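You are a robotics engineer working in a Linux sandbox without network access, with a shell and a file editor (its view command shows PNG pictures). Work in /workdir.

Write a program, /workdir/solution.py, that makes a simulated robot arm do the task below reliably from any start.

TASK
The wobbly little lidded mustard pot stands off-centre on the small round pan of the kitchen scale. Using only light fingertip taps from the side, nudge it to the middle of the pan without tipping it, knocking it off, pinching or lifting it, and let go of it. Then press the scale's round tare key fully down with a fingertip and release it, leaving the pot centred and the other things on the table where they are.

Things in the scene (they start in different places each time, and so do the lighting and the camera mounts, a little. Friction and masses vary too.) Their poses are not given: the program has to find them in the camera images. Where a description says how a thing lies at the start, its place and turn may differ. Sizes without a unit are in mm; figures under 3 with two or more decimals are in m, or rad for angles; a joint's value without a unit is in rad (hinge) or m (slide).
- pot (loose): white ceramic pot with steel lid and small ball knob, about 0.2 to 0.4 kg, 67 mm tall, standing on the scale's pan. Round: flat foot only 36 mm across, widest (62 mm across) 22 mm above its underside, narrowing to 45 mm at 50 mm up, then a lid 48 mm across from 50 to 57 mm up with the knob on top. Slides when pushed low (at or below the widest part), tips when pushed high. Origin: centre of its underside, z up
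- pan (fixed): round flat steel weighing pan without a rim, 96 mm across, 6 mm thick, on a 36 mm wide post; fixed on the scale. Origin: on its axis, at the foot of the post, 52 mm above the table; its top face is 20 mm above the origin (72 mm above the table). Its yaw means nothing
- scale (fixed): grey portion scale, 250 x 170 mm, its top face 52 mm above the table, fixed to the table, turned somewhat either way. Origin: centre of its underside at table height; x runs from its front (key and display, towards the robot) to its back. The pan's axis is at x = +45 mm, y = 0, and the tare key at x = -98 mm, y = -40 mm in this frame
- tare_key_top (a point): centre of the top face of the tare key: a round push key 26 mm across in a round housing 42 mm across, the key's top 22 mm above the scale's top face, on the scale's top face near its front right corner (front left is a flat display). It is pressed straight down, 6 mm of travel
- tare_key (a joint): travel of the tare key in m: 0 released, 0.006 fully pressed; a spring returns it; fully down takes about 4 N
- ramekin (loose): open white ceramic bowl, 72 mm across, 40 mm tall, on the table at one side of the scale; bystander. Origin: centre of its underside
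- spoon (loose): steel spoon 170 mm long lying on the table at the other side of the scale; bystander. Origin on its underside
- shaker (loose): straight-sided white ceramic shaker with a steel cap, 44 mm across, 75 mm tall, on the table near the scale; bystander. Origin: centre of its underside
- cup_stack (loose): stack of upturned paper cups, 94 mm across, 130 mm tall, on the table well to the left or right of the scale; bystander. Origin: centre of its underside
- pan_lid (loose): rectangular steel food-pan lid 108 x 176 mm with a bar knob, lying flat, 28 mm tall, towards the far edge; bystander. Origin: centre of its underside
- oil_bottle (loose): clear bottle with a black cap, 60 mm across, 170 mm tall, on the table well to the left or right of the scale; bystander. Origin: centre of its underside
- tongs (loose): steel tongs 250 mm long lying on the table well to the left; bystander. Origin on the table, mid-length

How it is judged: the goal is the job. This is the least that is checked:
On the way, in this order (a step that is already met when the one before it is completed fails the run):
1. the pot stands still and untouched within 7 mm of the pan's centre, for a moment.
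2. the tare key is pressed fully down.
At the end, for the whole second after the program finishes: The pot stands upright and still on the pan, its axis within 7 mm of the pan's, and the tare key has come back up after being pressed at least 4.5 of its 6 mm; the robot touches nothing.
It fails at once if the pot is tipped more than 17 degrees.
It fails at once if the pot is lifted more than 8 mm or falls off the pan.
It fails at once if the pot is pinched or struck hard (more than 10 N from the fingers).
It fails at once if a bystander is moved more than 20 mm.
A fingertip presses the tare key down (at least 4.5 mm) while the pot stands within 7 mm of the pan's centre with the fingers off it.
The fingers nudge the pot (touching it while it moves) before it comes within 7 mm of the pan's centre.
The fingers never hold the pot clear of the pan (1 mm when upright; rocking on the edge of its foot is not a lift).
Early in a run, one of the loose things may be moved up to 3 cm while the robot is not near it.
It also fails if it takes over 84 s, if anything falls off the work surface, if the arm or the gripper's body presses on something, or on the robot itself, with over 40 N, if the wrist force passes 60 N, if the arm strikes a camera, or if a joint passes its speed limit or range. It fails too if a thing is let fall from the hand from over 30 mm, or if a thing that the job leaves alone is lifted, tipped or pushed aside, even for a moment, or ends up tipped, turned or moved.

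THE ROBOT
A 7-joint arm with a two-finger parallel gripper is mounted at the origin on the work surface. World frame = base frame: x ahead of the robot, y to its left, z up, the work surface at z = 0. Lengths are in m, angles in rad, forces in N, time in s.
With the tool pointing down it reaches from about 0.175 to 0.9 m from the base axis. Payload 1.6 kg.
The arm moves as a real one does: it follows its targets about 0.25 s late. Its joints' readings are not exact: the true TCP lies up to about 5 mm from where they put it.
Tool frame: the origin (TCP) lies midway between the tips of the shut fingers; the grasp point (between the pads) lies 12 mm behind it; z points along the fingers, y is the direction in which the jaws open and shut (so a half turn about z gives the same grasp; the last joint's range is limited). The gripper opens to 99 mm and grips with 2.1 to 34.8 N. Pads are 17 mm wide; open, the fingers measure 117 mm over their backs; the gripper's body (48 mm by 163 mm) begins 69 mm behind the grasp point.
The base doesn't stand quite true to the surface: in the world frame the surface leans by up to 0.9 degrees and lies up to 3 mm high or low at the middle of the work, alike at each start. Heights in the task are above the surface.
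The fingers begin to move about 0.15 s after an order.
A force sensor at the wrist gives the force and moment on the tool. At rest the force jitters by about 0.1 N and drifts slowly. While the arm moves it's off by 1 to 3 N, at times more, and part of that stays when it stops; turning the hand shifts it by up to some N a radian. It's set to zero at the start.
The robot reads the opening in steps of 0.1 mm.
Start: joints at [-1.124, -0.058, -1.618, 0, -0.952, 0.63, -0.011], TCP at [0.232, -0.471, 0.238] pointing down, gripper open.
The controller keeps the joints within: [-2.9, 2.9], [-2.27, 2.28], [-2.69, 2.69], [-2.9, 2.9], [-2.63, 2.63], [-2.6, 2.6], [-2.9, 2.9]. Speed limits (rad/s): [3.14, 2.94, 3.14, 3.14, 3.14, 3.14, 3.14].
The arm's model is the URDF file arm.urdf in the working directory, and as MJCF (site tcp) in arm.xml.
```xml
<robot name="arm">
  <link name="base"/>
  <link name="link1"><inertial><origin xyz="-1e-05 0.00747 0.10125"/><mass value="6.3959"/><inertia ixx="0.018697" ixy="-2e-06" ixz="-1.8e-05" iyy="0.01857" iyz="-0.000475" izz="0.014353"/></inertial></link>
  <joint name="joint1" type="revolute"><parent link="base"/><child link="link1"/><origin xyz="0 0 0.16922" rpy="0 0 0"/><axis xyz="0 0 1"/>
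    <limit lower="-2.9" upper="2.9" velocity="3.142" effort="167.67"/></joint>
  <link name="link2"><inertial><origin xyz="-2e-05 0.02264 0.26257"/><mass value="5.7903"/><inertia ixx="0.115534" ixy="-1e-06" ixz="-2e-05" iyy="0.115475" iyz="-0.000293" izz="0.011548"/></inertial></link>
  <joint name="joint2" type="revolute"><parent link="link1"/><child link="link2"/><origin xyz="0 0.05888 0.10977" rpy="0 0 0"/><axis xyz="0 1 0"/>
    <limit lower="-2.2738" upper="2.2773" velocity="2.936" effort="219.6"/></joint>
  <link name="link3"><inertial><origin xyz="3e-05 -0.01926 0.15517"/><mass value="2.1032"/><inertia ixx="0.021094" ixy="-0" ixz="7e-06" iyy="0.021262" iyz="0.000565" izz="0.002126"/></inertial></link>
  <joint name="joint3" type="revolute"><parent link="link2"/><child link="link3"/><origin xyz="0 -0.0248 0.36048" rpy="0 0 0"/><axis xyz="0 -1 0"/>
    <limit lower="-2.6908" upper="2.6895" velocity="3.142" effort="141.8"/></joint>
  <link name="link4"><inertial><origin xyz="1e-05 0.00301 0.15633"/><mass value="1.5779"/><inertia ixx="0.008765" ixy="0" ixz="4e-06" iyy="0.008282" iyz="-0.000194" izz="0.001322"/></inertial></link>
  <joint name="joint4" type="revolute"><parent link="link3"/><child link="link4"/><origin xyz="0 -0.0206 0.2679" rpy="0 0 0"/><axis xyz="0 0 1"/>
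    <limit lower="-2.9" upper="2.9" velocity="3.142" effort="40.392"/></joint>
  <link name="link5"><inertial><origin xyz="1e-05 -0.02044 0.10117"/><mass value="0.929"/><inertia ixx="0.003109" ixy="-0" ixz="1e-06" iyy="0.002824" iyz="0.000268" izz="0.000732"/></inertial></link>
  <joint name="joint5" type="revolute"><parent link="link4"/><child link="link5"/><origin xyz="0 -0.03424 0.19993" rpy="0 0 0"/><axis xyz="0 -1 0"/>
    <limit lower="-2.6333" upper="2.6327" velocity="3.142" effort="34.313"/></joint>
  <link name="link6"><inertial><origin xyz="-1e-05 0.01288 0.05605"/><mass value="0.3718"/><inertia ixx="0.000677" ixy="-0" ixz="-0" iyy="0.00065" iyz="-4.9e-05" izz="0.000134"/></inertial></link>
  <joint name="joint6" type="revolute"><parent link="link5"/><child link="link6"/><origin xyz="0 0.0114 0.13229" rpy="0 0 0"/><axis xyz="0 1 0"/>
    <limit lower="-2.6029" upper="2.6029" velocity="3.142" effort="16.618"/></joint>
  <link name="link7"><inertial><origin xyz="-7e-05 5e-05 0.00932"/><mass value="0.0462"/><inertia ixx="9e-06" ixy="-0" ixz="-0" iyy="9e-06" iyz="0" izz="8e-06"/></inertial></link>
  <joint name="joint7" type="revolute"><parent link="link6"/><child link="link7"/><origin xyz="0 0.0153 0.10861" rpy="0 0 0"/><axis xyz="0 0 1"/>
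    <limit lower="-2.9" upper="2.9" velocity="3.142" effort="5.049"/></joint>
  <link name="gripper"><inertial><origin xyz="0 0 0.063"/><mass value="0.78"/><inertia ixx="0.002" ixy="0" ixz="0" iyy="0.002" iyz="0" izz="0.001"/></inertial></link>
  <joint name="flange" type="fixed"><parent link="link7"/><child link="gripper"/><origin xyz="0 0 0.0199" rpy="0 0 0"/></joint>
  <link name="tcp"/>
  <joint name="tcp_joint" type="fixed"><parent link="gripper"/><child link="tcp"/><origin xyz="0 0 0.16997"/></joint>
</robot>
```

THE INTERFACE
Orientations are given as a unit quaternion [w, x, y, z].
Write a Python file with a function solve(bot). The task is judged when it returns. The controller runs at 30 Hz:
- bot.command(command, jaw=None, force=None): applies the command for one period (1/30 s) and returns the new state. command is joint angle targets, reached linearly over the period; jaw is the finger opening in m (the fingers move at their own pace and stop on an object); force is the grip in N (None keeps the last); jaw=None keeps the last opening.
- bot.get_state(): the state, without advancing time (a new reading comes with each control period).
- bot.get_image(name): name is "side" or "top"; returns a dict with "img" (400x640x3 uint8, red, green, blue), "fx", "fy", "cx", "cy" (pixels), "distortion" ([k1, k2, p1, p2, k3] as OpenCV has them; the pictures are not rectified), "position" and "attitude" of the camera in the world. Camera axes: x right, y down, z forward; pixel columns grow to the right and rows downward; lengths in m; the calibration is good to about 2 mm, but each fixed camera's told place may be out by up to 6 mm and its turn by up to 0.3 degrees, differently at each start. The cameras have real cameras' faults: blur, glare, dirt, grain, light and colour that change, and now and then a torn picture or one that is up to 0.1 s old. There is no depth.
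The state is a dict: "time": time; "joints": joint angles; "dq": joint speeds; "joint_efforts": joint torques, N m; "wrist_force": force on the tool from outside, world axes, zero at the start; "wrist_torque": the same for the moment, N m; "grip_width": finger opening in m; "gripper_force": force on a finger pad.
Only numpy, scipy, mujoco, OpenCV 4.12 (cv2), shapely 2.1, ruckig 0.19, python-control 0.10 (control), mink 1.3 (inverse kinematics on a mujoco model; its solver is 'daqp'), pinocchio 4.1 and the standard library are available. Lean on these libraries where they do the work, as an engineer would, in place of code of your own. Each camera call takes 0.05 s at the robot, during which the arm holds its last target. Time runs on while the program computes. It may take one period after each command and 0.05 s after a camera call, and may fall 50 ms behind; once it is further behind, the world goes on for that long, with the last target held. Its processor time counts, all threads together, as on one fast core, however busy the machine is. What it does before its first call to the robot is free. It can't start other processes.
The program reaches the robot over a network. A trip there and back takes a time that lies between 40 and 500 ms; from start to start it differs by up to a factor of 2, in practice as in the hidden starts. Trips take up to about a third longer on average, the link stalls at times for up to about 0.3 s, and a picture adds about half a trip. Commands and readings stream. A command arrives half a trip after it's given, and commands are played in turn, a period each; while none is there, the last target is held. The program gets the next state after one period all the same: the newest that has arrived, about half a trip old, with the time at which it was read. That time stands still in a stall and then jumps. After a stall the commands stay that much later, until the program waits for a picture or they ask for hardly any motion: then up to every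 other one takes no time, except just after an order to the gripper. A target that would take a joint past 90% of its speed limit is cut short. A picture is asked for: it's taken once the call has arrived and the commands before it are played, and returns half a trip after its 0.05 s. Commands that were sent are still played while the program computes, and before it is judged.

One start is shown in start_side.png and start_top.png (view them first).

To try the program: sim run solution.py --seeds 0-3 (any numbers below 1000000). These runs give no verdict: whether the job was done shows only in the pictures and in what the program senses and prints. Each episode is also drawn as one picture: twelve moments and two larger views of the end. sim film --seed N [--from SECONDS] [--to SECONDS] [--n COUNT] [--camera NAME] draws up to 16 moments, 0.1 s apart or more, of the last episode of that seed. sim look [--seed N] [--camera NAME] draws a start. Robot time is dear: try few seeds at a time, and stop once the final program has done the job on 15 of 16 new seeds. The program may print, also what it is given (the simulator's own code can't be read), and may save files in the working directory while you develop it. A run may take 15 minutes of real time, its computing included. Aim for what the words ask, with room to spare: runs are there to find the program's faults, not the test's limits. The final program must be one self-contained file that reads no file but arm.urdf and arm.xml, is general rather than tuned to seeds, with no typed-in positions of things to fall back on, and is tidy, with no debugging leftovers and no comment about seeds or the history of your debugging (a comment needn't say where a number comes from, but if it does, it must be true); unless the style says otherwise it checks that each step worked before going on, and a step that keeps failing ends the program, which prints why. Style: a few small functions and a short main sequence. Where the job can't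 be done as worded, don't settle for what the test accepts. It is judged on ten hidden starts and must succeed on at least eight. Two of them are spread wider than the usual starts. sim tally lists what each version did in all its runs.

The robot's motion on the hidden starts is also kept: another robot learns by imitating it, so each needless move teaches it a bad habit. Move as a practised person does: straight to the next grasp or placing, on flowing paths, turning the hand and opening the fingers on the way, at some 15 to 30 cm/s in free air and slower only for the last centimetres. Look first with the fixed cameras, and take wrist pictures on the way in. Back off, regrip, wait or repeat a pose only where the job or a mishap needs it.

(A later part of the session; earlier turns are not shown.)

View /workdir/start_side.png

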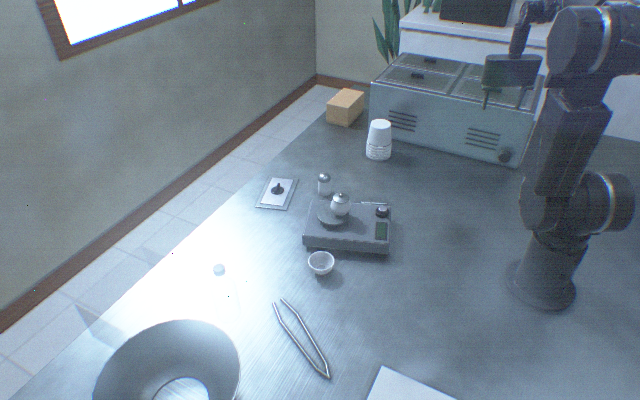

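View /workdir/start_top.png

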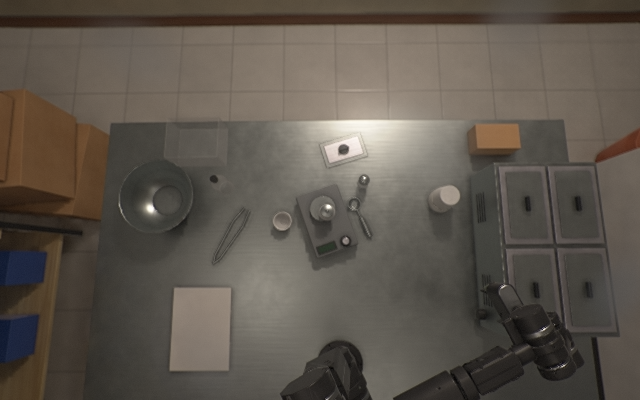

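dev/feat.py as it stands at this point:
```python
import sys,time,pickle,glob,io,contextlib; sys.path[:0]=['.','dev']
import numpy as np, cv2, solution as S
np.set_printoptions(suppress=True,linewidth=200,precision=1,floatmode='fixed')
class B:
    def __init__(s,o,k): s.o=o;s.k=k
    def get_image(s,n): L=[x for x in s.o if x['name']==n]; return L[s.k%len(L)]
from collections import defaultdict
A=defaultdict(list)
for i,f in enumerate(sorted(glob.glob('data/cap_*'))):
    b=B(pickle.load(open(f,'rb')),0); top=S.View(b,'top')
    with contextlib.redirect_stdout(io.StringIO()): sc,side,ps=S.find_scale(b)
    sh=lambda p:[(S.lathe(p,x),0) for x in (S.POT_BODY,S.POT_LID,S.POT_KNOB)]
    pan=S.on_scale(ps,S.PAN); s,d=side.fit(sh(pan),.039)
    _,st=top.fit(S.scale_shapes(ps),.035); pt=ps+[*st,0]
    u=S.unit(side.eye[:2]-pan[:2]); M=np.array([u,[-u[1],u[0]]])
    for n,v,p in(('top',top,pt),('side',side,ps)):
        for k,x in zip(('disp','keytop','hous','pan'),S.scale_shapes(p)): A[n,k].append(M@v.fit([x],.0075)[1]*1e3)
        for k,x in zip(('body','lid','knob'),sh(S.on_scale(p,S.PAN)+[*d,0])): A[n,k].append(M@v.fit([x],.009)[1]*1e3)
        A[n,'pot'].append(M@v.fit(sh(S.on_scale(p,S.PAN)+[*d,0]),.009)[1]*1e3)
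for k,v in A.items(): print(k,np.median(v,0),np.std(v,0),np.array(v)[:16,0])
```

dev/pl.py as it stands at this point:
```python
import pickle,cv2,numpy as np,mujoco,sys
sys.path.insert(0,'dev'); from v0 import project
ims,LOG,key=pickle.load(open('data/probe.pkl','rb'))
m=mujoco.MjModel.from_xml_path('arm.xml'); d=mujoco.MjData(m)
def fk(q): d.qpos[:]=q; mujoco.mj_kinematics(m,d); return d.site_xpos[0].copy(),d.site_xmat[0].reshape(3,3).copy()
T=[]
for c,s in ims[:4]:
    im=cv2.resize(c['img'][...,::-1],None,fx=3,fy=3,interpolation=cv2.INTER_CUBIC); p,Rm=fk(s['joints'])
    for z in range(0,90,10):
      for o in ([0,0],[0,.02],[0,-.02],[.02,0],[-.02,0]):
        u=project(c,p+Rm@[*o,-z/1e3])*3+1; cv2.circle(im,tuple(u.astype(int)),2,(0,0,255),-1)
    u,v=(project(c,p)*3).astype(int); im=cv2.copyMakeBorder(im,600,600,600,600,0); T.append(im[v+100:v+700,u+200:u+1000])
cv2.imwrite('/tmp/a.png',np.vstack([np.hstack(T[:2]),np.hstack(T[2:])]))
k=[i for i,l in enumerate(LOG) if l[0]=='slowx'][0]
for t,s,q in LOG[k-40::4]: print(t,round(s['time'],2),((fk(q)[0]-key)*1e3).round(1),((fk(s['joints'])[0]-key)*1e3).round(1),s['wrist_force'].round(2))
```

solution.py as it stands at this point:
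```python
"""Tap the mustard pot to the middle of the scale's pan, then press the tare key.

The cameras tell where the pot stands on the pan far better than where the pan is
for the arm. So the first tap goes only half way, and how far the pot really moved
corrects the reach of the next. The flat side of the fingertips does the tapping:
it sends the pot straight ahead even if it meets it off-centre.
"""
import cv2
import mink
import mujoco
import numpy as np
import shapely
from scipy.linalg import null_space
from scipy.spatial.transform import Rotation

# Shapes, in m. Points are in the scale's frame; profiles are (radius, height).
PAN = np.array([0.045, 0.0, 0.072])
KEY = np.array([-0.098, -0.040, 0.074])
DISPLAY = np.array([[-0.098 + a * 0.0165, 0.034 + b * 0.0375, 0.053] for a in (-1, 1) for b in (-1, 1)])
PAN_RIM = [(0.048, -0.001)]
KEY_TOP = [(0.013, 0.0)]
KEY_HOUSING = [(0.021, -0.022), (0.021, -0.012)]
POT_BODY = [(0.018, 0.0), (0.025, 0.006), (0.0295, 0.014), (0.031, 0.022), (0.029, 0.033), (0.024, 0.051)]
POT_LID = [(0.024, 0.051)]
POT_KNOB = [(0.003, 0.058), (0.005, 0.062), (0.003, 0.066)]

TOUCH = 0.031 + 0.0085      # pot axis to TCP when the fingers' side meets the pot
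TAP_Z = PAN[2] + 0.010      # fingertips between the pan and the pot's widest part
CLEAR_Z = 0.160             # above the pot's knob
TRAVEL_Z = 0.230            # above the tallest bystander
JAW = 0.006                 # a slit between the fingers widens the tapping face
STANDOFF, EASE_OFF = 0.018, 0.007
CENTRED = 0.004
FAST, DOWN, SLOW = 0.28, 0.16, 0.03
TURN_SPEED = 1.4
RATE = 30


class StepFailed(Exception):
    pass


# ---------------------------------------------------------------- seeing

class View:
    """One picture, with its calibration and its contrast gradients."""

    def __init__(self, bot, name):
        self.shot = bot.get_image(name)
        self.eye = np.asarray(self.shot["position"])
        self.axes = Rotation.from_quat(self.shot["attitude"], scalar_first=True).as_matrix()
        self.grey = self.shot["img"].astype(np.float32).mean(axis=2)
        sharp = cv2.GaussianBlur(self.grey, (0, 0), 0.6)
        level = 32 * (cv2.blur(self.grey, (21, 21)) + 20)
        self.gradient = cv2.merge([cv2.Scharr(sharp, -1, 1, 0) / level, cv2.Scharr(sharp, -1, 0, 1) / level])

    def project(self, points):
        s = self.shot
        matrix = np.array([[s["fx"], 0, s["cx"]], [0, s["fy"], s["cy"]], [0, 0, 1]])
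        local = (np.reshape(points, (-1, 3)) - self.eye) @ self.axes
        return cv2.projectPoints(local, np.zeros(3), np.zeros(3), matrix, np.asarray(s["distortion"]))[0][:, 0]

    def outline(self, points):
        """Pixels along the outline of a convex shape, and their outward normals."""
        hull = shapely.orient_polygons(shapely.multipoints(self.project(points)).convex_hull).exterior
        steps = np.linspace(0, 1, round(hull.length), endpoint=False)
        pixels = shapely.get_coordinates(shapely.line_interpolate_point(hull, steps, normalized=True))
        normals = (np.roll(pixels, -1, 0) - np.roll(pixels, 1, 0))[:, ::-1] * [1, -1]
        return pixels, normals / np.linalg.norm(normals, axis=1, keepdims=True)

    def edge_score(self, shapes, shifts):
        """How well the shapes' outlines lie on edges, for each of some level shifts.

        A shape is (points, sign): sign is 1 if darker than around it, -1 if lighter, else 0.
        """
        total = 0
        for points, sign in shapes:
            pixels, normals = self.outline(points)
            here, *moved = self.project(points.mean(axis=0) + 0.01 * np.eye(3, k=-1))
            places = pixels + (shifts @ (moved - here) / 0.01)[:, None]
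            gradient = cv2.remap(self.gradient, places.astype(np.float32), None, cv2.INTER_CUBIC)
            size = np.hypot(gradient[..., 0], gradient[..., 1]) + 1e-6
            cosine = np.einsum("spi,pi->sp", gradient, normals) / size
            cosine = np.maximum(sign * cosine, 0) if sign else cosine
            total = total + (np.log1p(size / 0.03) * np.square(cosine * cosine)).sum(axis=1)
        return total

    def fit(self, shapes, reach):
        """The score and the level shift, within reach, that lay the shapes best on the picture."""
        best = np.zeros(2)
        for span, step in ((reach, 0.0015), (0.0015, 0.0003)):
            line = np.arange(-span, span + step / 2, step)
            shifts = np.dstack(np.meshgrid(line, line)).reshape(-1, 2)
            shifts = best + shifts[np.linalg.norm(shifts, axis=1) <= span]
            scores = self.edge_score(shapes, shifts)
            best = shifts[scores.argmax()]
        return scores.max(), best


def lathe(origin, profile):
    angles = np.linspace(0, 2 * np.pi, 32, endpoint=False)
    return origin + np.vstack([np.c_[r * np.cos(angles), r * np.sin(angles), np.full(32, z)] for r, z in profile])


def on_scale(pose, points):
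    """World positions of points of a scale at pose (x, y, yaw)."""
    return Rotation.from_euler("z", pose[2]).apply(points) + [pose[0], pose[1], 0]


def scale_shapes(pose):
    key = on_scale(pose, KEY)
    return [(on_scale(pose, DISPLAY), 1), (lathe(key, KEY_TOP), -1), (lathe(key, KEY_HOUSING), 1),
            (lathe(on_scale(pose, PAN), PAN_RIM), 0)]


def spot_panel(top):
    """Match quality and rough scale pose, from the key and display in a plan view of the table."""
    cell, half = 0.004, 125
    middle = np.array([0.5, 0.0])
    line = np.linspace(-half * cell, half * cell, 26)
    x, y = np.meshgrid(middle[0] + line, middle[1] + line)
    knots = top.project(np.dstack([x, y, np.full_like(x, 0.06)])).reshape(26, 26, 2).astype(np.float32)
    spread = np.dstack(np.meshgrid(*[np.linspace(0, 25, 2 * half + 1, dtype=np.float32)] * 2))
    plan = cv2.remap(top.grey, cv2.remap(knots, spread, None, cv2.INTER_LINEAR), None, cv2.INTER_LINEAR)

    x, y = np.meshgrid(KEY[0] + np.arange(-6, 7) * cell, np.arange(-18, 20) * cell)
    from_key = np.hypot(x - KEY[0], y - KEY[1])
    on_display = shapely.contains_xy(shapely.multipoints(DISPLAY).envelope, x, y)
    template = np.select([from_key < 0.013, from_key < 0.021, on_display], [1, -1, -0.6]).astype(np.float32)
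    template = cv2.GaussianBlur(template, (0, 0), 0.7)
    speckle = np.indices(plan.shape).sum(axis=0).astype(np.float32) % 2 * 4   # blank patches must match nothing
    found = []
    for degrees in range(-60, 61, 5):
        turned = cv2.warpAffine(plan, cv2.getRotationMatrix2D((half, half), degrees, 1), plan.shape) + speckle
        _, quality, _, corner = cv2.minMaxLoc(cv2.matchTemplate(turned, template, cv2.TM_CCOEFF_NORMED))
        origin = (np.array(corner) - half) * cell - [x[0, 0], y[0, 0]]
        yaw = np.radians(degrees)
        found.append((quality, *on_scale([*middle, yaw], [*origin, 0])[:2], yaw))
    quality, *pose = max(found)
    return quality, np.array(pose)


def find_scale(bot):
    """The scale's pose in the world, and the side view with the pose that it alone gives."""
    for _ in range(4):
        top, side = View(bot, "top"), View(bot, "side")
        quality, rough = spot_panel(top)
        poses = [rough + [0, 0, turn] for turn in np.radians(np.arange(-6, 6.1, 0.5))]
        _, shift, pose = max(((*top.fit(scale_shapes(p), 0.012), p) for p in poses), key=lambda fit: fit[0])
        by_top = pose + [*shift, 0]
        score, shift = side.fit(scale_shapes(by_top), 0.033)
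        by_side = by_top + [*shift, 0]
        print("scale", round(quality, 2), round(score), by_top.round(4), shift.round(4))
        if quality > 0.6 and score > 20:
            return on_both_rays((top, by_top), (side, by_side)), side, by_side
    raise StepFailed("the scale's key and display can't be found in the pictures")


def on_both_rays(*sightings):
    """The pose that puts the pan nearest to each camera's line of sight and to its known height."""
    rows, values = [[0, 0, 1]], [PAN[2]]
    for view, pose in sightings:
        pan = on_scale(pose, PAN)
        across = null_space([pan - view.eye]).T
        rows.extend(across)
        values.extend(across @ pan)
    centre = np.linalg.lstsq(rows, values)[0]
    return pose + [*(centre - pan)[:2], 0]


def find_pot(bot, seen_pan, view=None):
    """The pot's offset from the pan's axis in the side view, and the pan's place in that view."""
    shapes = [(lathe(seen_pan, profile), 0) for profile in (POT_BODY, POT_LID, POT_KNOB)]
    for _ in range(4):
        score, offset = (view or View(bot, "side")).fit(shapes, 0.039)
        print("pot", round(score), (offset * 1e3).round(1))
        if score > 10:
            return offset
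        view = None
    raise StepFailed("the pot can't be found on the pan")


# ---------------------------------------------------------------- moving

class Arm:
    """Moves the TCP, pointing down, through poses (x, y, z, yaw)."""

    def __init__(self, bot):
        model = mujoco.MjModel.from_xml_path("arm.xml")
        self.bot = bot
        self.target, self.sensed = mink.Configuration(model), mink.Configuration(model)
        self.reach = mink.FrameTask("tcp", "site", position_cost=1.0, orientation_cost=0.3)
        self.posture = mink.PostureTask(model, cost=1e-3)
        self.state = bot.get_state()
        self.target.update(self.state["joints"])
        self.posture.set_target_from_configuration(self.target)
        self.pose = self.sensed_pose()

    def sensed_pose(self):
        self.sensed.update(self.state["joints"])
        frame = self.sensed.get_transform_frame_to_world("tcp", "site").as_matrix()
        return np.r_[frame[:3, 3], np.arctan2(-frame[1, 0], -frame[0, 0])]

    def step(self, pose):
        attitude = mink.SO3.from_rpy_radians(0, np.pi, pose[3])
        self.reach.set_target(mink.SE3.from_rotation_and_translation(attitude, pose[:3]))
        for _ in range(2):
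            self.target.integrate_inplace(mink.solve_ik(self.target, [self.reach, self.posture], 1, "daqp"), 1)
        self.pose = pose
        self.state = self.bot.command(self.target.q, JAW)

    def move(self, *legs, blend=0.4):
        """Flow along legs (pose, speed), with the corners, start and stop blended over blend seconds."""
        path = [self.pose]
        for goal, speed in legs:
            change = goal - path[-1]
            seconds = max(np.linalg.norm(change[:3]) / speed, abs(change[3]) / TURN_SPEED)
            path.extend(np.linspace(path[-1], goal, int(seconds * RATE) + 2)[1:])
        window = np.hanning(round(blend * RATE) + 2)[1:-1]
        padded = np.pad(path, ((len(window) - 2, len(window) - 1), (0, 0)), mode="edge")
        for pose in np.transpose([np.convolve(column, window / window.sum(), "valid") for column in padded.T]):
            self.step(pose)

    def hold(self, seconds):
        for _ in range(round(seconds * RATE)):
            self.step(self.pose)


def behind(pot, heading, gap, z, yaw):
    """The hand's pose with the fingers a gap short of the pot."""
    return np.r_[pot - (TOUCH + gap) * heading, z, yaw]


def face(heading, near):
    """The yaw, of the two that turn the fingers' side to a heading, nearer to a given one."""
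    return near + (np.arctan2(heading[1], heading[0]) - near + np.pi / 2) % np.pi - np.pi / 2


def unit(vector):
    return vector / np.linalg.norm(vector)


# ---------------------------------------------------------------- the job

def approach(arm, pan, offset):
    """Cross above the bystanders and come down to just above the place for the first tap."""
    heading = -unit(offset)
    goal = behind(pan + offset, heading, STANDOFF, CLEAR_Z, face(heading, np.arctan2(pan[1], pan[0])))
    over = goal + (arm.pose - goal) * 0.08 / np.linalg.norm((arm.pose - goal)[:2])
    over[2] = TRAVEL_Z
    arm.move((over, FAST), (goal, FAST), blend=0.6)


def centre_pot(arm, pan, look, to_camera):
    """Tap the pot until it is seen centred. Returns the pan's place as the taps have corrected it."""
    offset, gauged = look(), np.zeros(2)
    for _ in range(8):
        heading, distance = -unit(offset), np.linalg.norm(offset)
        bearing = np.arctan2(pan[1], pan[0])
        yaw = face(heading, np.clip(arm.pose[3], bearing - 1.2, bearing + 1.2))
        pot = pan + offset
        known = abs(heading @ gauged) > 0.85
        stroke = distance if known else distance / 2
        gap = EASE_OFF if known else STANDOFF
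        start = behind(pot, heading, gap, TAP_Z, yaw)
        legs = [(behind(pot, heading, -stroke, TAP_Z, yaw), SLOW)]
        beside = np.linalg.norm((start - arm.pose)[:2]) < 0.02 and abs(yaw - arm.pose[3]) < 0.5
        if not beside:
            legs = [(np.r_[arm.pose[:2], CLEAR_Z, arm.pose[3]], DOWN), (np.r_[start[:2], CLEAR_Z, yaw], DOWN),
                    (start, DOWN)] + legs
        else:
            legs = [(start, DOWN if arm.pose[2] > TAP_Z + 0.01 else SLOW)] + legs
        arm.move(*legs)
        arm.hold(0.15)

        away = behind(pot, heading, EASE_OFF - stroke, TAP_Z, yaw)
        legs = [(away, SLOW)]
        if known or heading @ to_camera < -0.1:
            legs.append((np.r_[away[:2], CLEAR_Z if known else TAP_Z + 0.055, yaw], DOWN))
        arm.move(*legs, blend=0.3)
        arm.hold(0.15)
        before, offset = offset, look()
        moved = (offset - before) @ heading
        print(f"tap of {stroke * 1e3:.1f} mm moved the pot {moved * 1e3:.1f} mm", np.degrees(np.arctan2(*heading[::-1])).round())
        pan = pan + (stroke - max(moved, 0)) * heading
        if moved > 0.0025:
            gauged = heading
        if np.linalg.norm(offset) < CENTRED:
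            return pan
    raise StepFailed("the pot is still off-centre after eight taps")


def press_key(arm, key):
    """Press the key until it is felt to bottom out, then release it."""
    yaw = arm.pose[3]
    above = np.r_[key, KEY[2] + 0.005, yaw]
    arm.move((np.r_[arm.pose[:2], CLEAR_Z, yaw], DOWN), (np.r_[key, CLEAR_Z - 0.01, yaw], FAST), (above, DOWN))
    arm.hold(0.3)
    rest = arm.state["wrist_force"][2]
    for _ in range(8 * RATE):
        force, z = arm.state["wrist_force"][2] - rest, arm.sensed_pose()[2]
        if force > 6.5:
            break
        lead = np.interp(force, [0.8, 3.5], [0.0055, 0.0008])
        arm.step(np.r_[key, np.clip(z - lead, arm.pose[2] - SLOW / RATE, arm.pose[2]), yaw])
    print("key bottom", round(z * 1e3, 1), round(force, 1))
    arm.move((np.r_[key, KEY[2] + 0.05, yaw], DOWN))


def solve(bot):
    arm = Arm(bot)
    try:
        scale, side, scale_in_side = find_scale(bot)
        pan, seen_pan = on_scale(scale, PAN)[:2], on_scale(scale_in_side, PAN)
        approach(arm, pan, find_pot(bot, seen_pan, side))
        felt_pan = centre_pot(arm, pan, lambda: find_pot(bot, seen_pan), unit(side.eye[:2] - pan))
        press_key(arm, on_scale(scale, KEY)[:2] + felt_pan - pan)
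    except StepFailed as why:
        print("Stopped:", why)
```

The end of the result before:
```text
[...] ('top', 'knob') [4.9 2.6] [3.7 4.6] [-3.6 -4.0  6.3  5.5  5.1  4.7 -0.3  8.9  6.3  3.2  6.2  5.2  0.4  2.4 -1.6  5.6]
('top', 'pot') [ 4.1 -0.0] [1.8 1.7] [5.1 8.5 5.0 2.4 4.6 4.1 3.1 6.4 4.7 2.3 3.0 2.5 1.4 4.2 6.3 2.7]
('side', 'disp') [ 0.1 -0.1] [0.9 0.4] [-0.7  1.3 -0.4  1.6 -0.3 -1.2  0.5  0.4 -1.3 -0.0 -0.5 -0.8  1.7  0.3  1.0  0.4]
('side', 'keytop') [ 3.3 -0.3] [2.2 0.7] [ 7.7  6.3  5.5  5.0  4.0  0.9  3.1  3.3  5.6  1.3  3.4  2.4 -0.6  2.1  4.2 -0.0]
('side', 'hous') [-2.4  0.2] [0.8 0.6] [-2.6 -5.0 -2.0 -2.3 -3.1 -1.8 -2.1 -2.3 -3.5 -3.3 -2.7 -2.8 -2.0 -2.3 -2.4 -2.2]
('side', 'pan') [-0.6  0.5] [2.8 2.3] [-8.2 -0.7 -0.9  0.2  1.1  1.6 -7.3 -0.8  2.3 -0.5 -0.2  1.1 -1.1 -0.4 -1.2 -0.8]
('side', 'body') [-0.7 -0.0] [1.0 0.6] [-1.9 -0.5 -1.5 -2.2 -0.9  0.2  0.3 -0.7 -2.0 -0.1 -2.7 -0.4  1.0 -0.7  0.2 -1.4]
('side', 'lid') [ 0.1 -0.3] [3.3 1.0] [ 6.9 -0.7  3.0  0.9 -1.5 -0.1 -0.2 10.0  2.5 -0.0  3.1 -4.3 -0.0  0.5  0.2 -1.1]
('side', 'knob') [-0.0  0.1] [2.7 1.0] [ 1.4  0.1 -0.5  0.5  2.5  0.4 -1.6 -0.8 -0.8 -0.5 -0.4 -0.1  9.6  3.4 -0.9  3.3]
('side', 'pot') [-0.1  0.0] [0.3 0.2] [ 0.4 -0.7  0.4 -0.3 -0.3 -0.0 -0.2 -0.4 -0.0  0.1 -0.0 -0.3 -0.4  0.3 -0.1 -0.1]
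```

```bash
cd /workdir; python - <<'E'
s=open('solution.py').read()
s=s.replace("PAN_RIM = [(0.048, -0.001)]","PAN_RIM = [(0.048, -0.003)]")
s=s.replace("KEY_HOUSING = [(0.021, -0.022), (0.021, -0.012)]","KEY_HOUSING = [(0.021, -0.021), (0.021, -0.010)]")
s=s.replace("""    return Rotation.from_euler("z", pose[2]).apply(points) + [pose[0], pose[1], 0]
""","""    turned = Rotation.from_euler("z", pose[2]).apply(points)
    turned[..., 2] += LEAN * turned[..., 0]
    return turned + [pose[0], pose[1], 0]
""").replace("\nTOUCH =","\nLEAN = 0.015                # rise of the surface along x, from comparing the two cameras\nTOUCH =")
s=s.replace("quality > 0.6 and score > 20","quality > 0.6 and score > 130").replace("if score > 10:","if score > 50:")
open('solution.py','w').write(s)
E
OMP_NUM_THREADS=1 python dev/feat.py
cat > dev/wrap.txt <<'E'


_solve=solve
def solve(bot):
    import pickle,builtins,time
    L=[];I=[];P=[]
    class W:
        def get_state(s): return bot.get_state()
        def command(s,q,jaw=None,force=None):
            st=bot.command(q,jaw,force); L.append((np.array(q),st)); return st
        def get_image(s,n):
            im=bot.get_image(n); I.append((n,im,len(L))); return im
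    def pr(*a): builtins.print(f"[{bot.get_state()['time']:.1f}]",*a); P.append((len(L),a))
    globals()['print']=pr
    _solve(W())
    for _ in range(6): bot.command(L[-1][0])
    for n in('top','side'): I.append((n,bot.get_image(n),len(L)))
    tag=f"{int(abs(I[0][1]['position'][0])*1e6)}"
    builtins.print('log',tag); pickle.dump((L,I,P),open(f'data/run_{tag}.pkl','wb'))
E
cat > dev/go.sh <<'E'
cd /workdir; cat solution.py dev/wrap.txt > dev/rec.py; sim run dev/rec.py --seeds $1
E
bash dev/go.sh 0-3
```

```text
('top', 'disp') [ 0.4 -0.1] [0.4 0.4] [ 0.5  0.5  0.1  0.8  0.4  0.3 -0.0  0.8  0.4  1.1  0.2  0.5 -0.0 -0.3  1.3 -0.1]
('top', 'keytop') [0.5 0.9] [0.7 0.4] [ 1.1  0.5  1.2  0.9  1.7 -0.9  0.1  0.6  1.5  0.2  0.5  0.4 -0.4  0.3  0.4 -1.0]
('top', 'hous') [-0.7 -0.4] [0.5 0.6] [-1.2 -1.2 -0.3 -1.3 -0.4 -0.8 -0.5 -0.7 -1.1 -0.5 -0.7 -0.8  0.1 -0.0 -0.7  0.5]
('top', 'pan') [0.1 0.1] [0.4 0.6] [-0.1  0.5 -0.0 -0.8 -0.3  0.6  0.4 -0.7 -0.2 -0.0  0.1  0.5  0.7  0.3 -0.2  0.3]
('top', 'body') [1.7 0.3] [1.5 1.3] [ 2.9  5.2  1.7  0.5  2.7  0.8  1.6  4.3  0.6  1.9  2.3  1.4  1.2 -0.2  4.7  1.1]
('top', 'lid') [1.8 2.8] [4.5 4.9] [ 9.5  6.4  9.4  8.8 -2.2  0.8 -2.3  0.9  8.3  0.1 10.1  1.2 -2.2  2.4  2.8 -1.4]
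('top', 'knob') [3.5 2.8] [3.4 4.0] [-5.7  8.1  4.0  3.6  3.4  2.5 -0.3  6.1  4.1  1.1  4.0  3.3 -1.1  0.1  8.5  3.9]
('top', 'pot') [1.5 0.4] [1.7 1.6] [ 2.7  6.2  2.8  0.6  2.8 -0.0  0.5  3.5  2.9  0.0  1.3  0.8 -0.4  1.7  3.6  1.1]
('side', 'disp') [ 0.0 -0.1] [0.9 0.3] [-0.9  1.1 -0.0  1.2 -0.7 -1.0  0.7  0.1 -1.9 -0.4 -0.7 -0.4  1.5  0.3  0.8  0.4]
('side', 'keytop') [ 3.0 -0.3] [2.3 0.7] [ 7.5  5.6  4.7  5.1  3.3  0.2  2.9  3.1  5.5  0.9  3.0  2.1 -1.3  1.7  3.2 -0.6]
('side', 'hous') [-1.5 -0.0] [0.8 0.5] [-2.0 -3.8 -1.5 -0.3 -2.3 -1.0 -0.3 -0.9 -1.9 -2.4 -1.8 -1.7 -1.5 -1.2 -1.5 -1.5]
('side', 'pan') [-0.5  0.4] [2.7 2.4] [-8.2  0.1 -1.0 -0.2  0.4  1.1 -7.3 -1.2  1.9  0.7 -0.6  0.9 -1.5 -0.4 -1.2 -1.2]
('side', 'body') [-1.1 -0.0] [1.1 0.6] [-2.3 -0.3 -2.3 -1.5 -1.3  0.2  0.7 -1.1 -2.4 -0.1 -2.7 -0.0  0.7 -1.1  0.2 -2.0]
('side', 'lid') [ 0.2 -0.2] [3.2 0.9] [ 6.2 -0.5  2.8  1.5 -1.9  0.1 -0.0  9.6  2.4 -0.2  3.4 -4.7  0.2  0.3  0.5 -1.4]
('side', 'knob') [-0.1 -0.0] [2.5 0.9] [ 0.7 -0.1 -0.5  0.5  2.3  0.4 -1.2 -1.4 -0.9 -0.3 -0.2 -0.0  8.9  3.4 -1.4  3.3]
('side', 'pot') [-0.3  0.1] [0.3 0.2] [-0.0 -0.5 -0.4 -0.3 -0.0 -0.3 -0.0 -0.9 -0.4 -0.2  0.4 -0.3 -0.2 -0.2 -0.3 -0.4]
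seed 0: ran (17.33 s, 0.06 s of it while the program computed)
  peaks (forces smoothed over 0.04 s; joint_speed as a share of its limit): {'wrist_N': 9.1, 'joint_speed': 0.22}
  printed:
    [0.6] scale 0.91 252 [ 0.5954 -0.1104 -0.4887] [-0.0099  0.0099]
    [0.6] pot 123 [ 7.5 19.8]
    [3.8] pot 130 [ 7.5 19.8]
    [7.1] pot 137 [ 5.4 12.6]
    [7.1] tap of 10.6 mm moved the pot 7.5 mm -111.0
    [10.2] pot 143 [1.5 0.3]
    [10.2] tap of 13.7 mm moved the pot 12.8 mm -113.0
    [14.3] key bottom 64.6 6.7
    log 341723
seed 1: ran (16.6 s, 0.05 s of it while the program computed)
  peaks (forces smoothed over 0.04 s; joint_speed as a share of its limit): {'wrist_N': 8.43, 'joint_speed': 0.21}
  printed:
    [0.5] scale 0.9 262 [0.6208 0.0616 0.4538] [ 0.0021 -0.0072]
    [0.5] pot 146 [19.8 -8.4]
    [4.1] pot 149 [19.8 -8.4]
    [7.0] pot 180 [ 4.2 -2.4]
    [7.0] tap of 10.8 mm moved the pot 16.7 mm 157.0
    [9.6] pot 177 [0.  0.3]
    [9.6] tap of 4.8 mm moved the pot 5.0 mm 150.0
    [13.7] key bottom 64.3 6.7
    log 324015
seed 2: ran (14.73 s, 0.14 s of it while the program computed)
  peaks (forces smoothed over 0.04 s; joint_speed as a share of its limit): {'wrist_N': 9.33, 'joint_speed': 0.2}
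  printed:
    [0.8] scale 0.86 269 [ 0.5827  0.0207 -0.4102] [-0.0009  0.009 ]
    [0.8] pot 144 [-20.1  -1.2]
    [3.9] pot 142 [-20.1  -1.2]
    [7.3] pot 136 [ 2.1 -0.3]
    [7.3] tap of 10.1 mm moved the pot 22.2 mm 3.0
    [11.6] key bottom 63.4 7.0
    log 335393
seed 3: ran (16.69 s, 0.14 s of it while the program computed)
  peaks (forces smoothed over 0.04 s; joint_speed as a share of its limit): {'wrist_N': 9.09, 'joint_speed': 0.22}
  printed:
    [0.6] scale 0.89 254 [ 0.5742 -0.0389  0.0785] [0.0006 0.0012]
    [0.6] pot 114 [-12.  -21.3]
    [3.5] pot 106 [-12.3 -21.6]
    [6.4] pot 135 [ -9.6 -11.1]
    [6.4] tap of 12.4 mm moved the pot 10.5 mm 60.0
    [9.6] pot 122 [ 2.1 -0.6]
    [9.6] tap of 14.7 mm moved the pot 15.6 mm 49.0
    [13.8] key bottom 64.4 6.8
    log 348412
seed 0 drawn, picture: /workdir/pics/film_21_0.png
seed 1 drawn, picture: /workdir/pics/film_21_1.png
seed 2 drawn, picture: /workdir/pics/film_21_2.png
seed 3 drawn, picture: /workdir/pics/film_21_3.png
4 run
```

View /workdir/pics/film_21_1.png

```bash
cd /workdir; cat > dev/an.py <<'E'
import sys,pickle,glob,io,contextlib,os; sys.path[:0]=['.','dev']
import numpy as np, cv2, mujoco, solution as S
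np.set_printoptions(suppress=True,linewidth=200,precision=1,floatmode='fixed')
m=mujoco.MjModel.from_xml_path('arm.xml'); d=mujoco.MjData(m)
def fk(q): d.qpos[:]=q; mujoco.mj_kinematics(m,d); return d.site_xpos[0].copy()
class B:
    def __init__(s,*I): s.I={n:im for n,im,_ in I}
    def get_image(s,n): return s.I[n]
fs=sorted(glob.glob('data/run_*'),key=os.path.getmtime)[-int(sys.argv[1]):]; rows=[]; plots=[]
for f in fs:
    L,I,P=pickle.load(open(f,'rb')); b=B(*I[:2])
    with contextlib.redirect_stdout(io.StringIO()): sc,side,ps=S.find_scale(b)
    top=S.View(b,'top'); pt=ps+[*top.fit(S.scale_shapes(ps),.035)[1],0]
    sh=lambda p:[(S.lathe(p,x),0) for x in (S.POT_BODY,S.POT_LID,S.POT_KNOB)]
    T=[]; sides=[x for x in I if x[0]=='side']
    for x in (sides[:1]+sides[1:-1][-3:]+[sides[-1]]*3)[:5]+[I[-2]]:
        v=S.View(B(x),x[0]); pan=S.on_scale(ps if x[0]=='side' else pt,S.PAN); s,o=v.fit(sh(pan),.039 if x[0]=='side' else .012)
        u,w=v.project(pan+[0,0,.025])[0].astype(int); im=cv2.resize(x[1]['img'][w-26:w+26,u-26:u+26,::-1],None,fx=6,fy=6,interpolation=cv2.INTER_CUBIC); im=cv2.normalize(im,None,0,255,cv2.NORM_MINMAX)
        for pts,_ in sh(pan+[*o,0])[:2]+[(S.lathe(pan,S.PAN_RIM),0)]:
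            for q in v.outline(pts)[0][::3]: cv2.circle(im,tuple(((q-[u-26,w-26]+.5)*6).astype(int)),1,(0,0,255),-1)
        cv2.putText(im,f"{f[9:-4]} {o*1e3} {s:.0f}",(3,15),0,.5,(0,255,255),1); T.append(im)
    rows.append(np.hstack(T))
    X=np.array([fk(s['joints']) for _,s in L]); t=np.array([s['time'] for _,s in L]); F=np.array([s['wrist_force'] for _,s in L])
    pan=S.on_scale(sc,S.PAN); r=X[:,:2]-pan[:2]; rn=np.linalg.norm(r,axis=1); k=np.argmax(X[:,2]<.09); u=r[k]/rn[k]
    sp=np.linalg.norm(np.diff(X,axis=0),axis=1)[1:]/np.maximum(np.diff(t)[1:],1/30)
    im=np.full((300,1800,3),255,'u1')
    for g in range(0,300,30): cv2.line(im,(0,g),(1800,g),(225,225,225))
    for y,c in((180-(F[:,:2]@u-F[k,:2]@u)*30,(0,0,255)),(270-(F[:,2]-F[k,2])*30,(0,160,0)),(300-rn*3000,(255,0,0)),(300-X[:,2]*1000,(0,0,0)),(300-np.r_[0,0,sp]*800,(200,0,200))):
        cv2.polylines(im,[np.c_[t*100,np.clip(y,-5,305)].astype('i4')],False,c,1,cv2.LINE_AA)
    cv2.putText(im,f[9:-4],(3,15),0,.5,0); plots.append(im)
cv2.imwrite('/tmp/a.png',np.vstack(rows)); cv2.imwrite('/tmp/b.png',np.vstack(plots))
E
python dev/an.py 4
```

View /tmp/a.png

View /tmp/b.png

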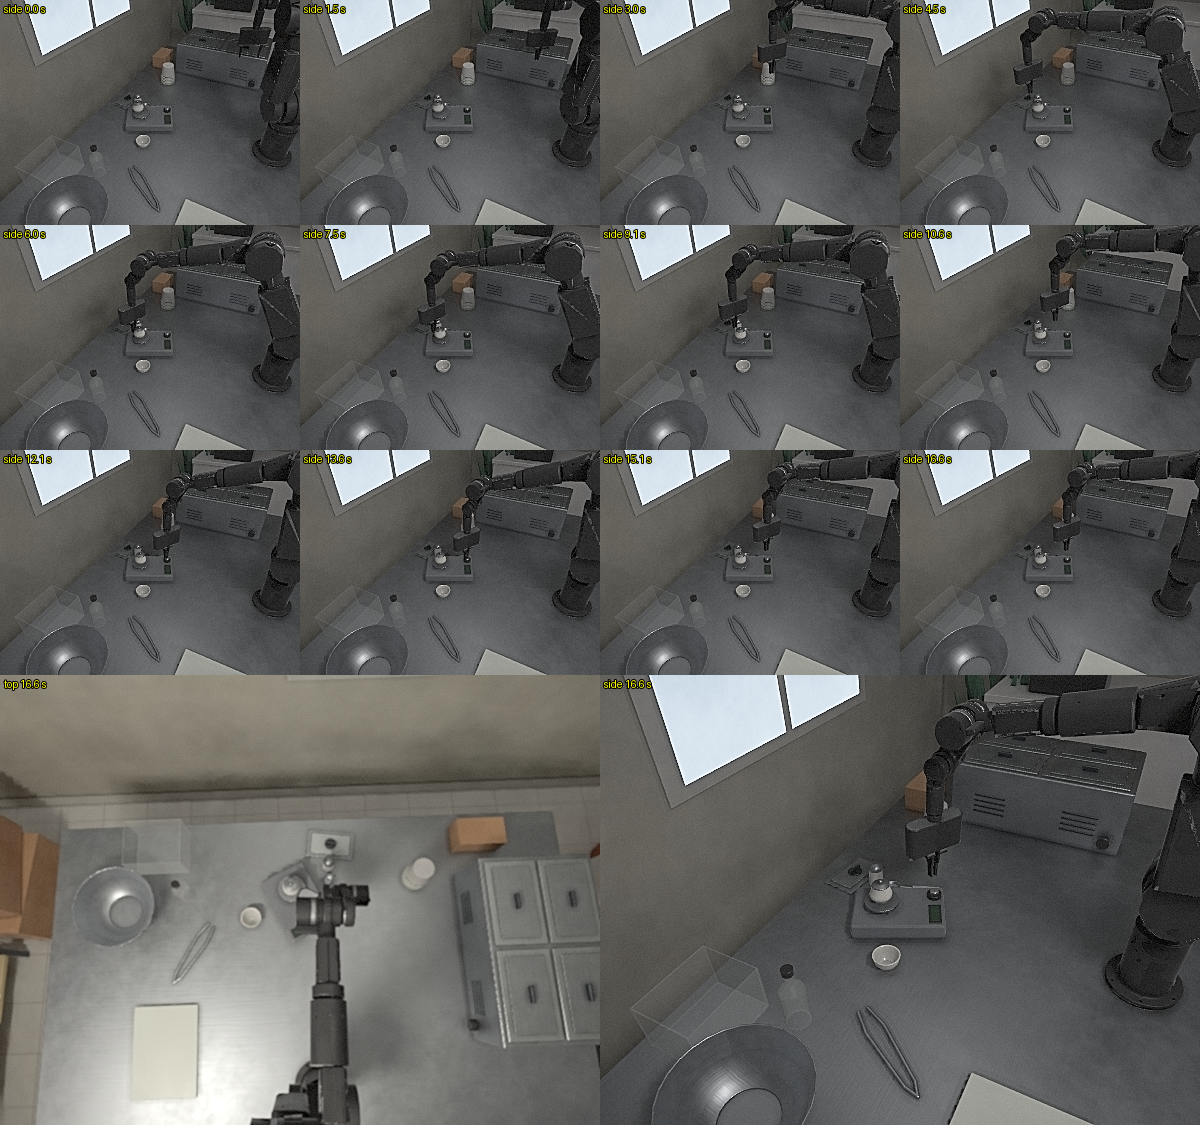

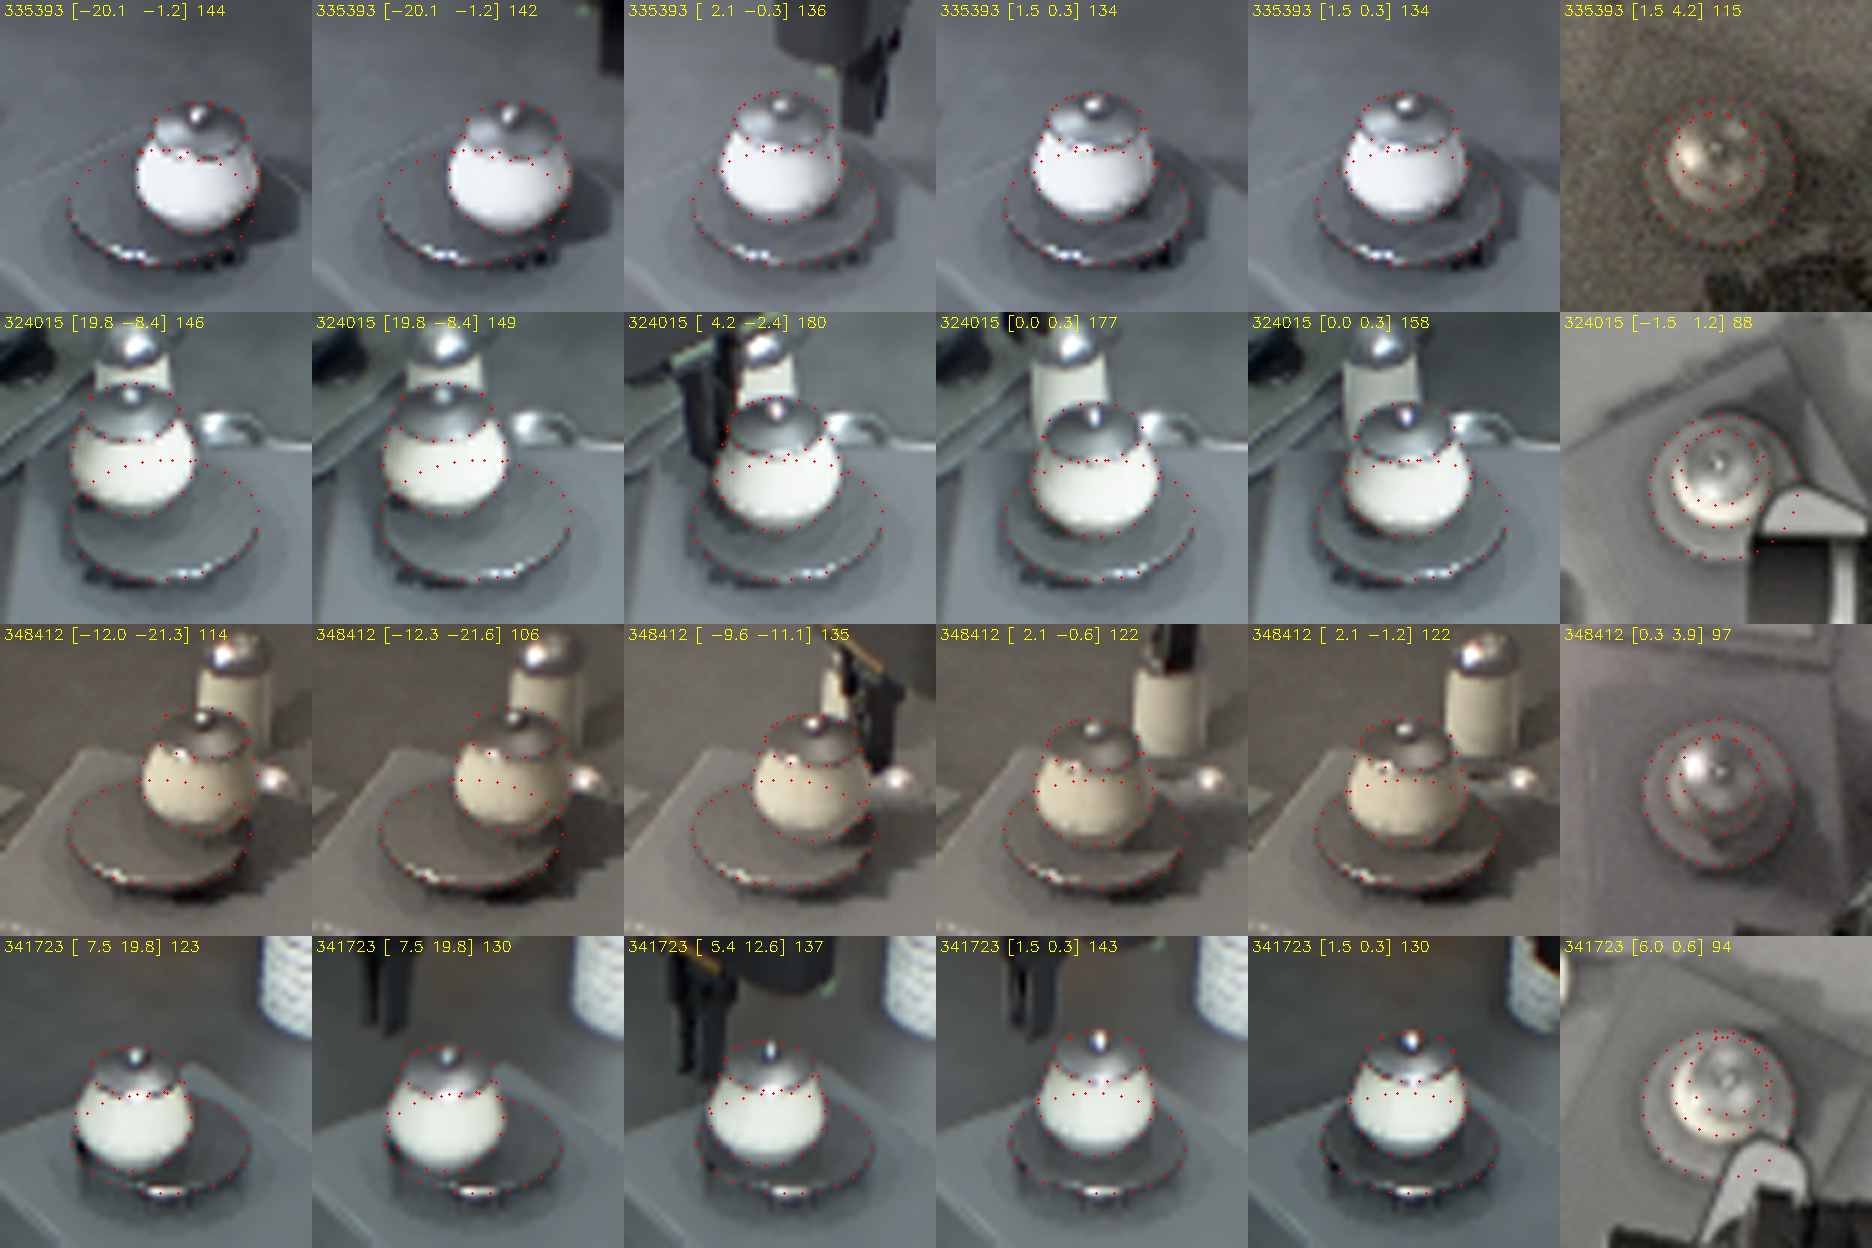

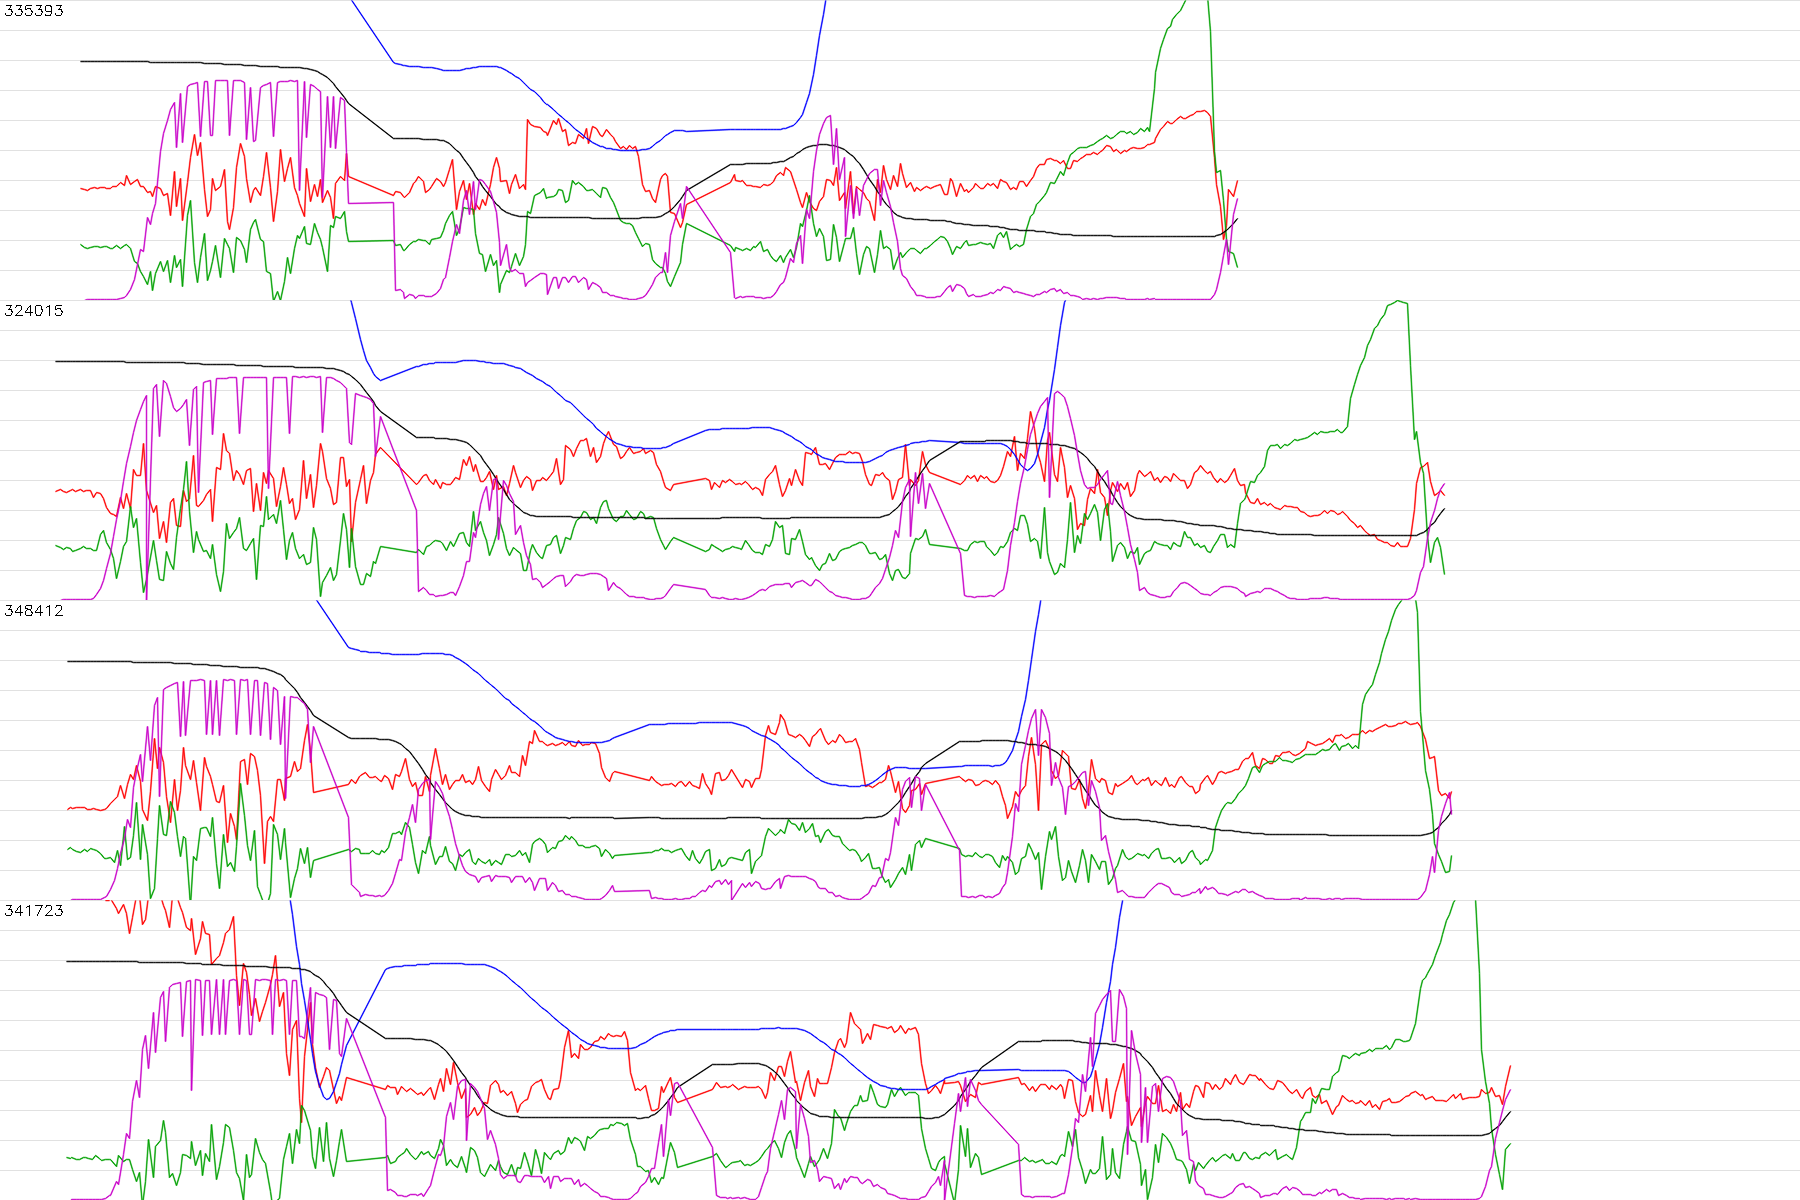

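```bash
cd /workdir; cat > dev/tear.py <<'E'
import pickle,glob,cv2,numpy as np
out=[]
for f in sorted(glob.glob('data/cap_*')):
  for n in('top','side'):
    g=[x['img'].mean(2).astype('f4') for x in pickle.load(open(f,'rb')) if x['name']==n]
    hp=lambda a:cv2.GaussianBlur(a,(0,0),1)-cv2.GaussianBlur(a,(0,0),4)
    for a in g[1:]:
        A,B=hp(g[0]),hp(a); r=np.abs(A-B).mean(1)/np.abs(A).mean(1); out.append((np.convolve(r,np.ones(5)/5).max()/np.median(r),r.max(),f,n,a-g[0]))
out.sort(key=lambda x:-x[1]*x[0]); print([(round(float(o[0]),1),round(float(o[1]),2)) for o in out[:10]],len(out))
T=[np.clip(o[4]*3+128,0,255) for o in out[:4]]; cv2.imwrite('/tmp/a.png',np.vstack([np.hstack(T[:2]),np.hstack(T[2:])]).astype('u1'))
E
python dev/tear.py
```

View /tmp/a.png

```text
[(5.2, 2.41), (4.4, 1.97), (7.3, 1.11), (4.1, 1.77), (7.0, 1.02), (6.3, 1.14), (7.8, 0.91), (7.7, 0.91), (6.6, 1.06), (7.7, 0.89)] 72
```

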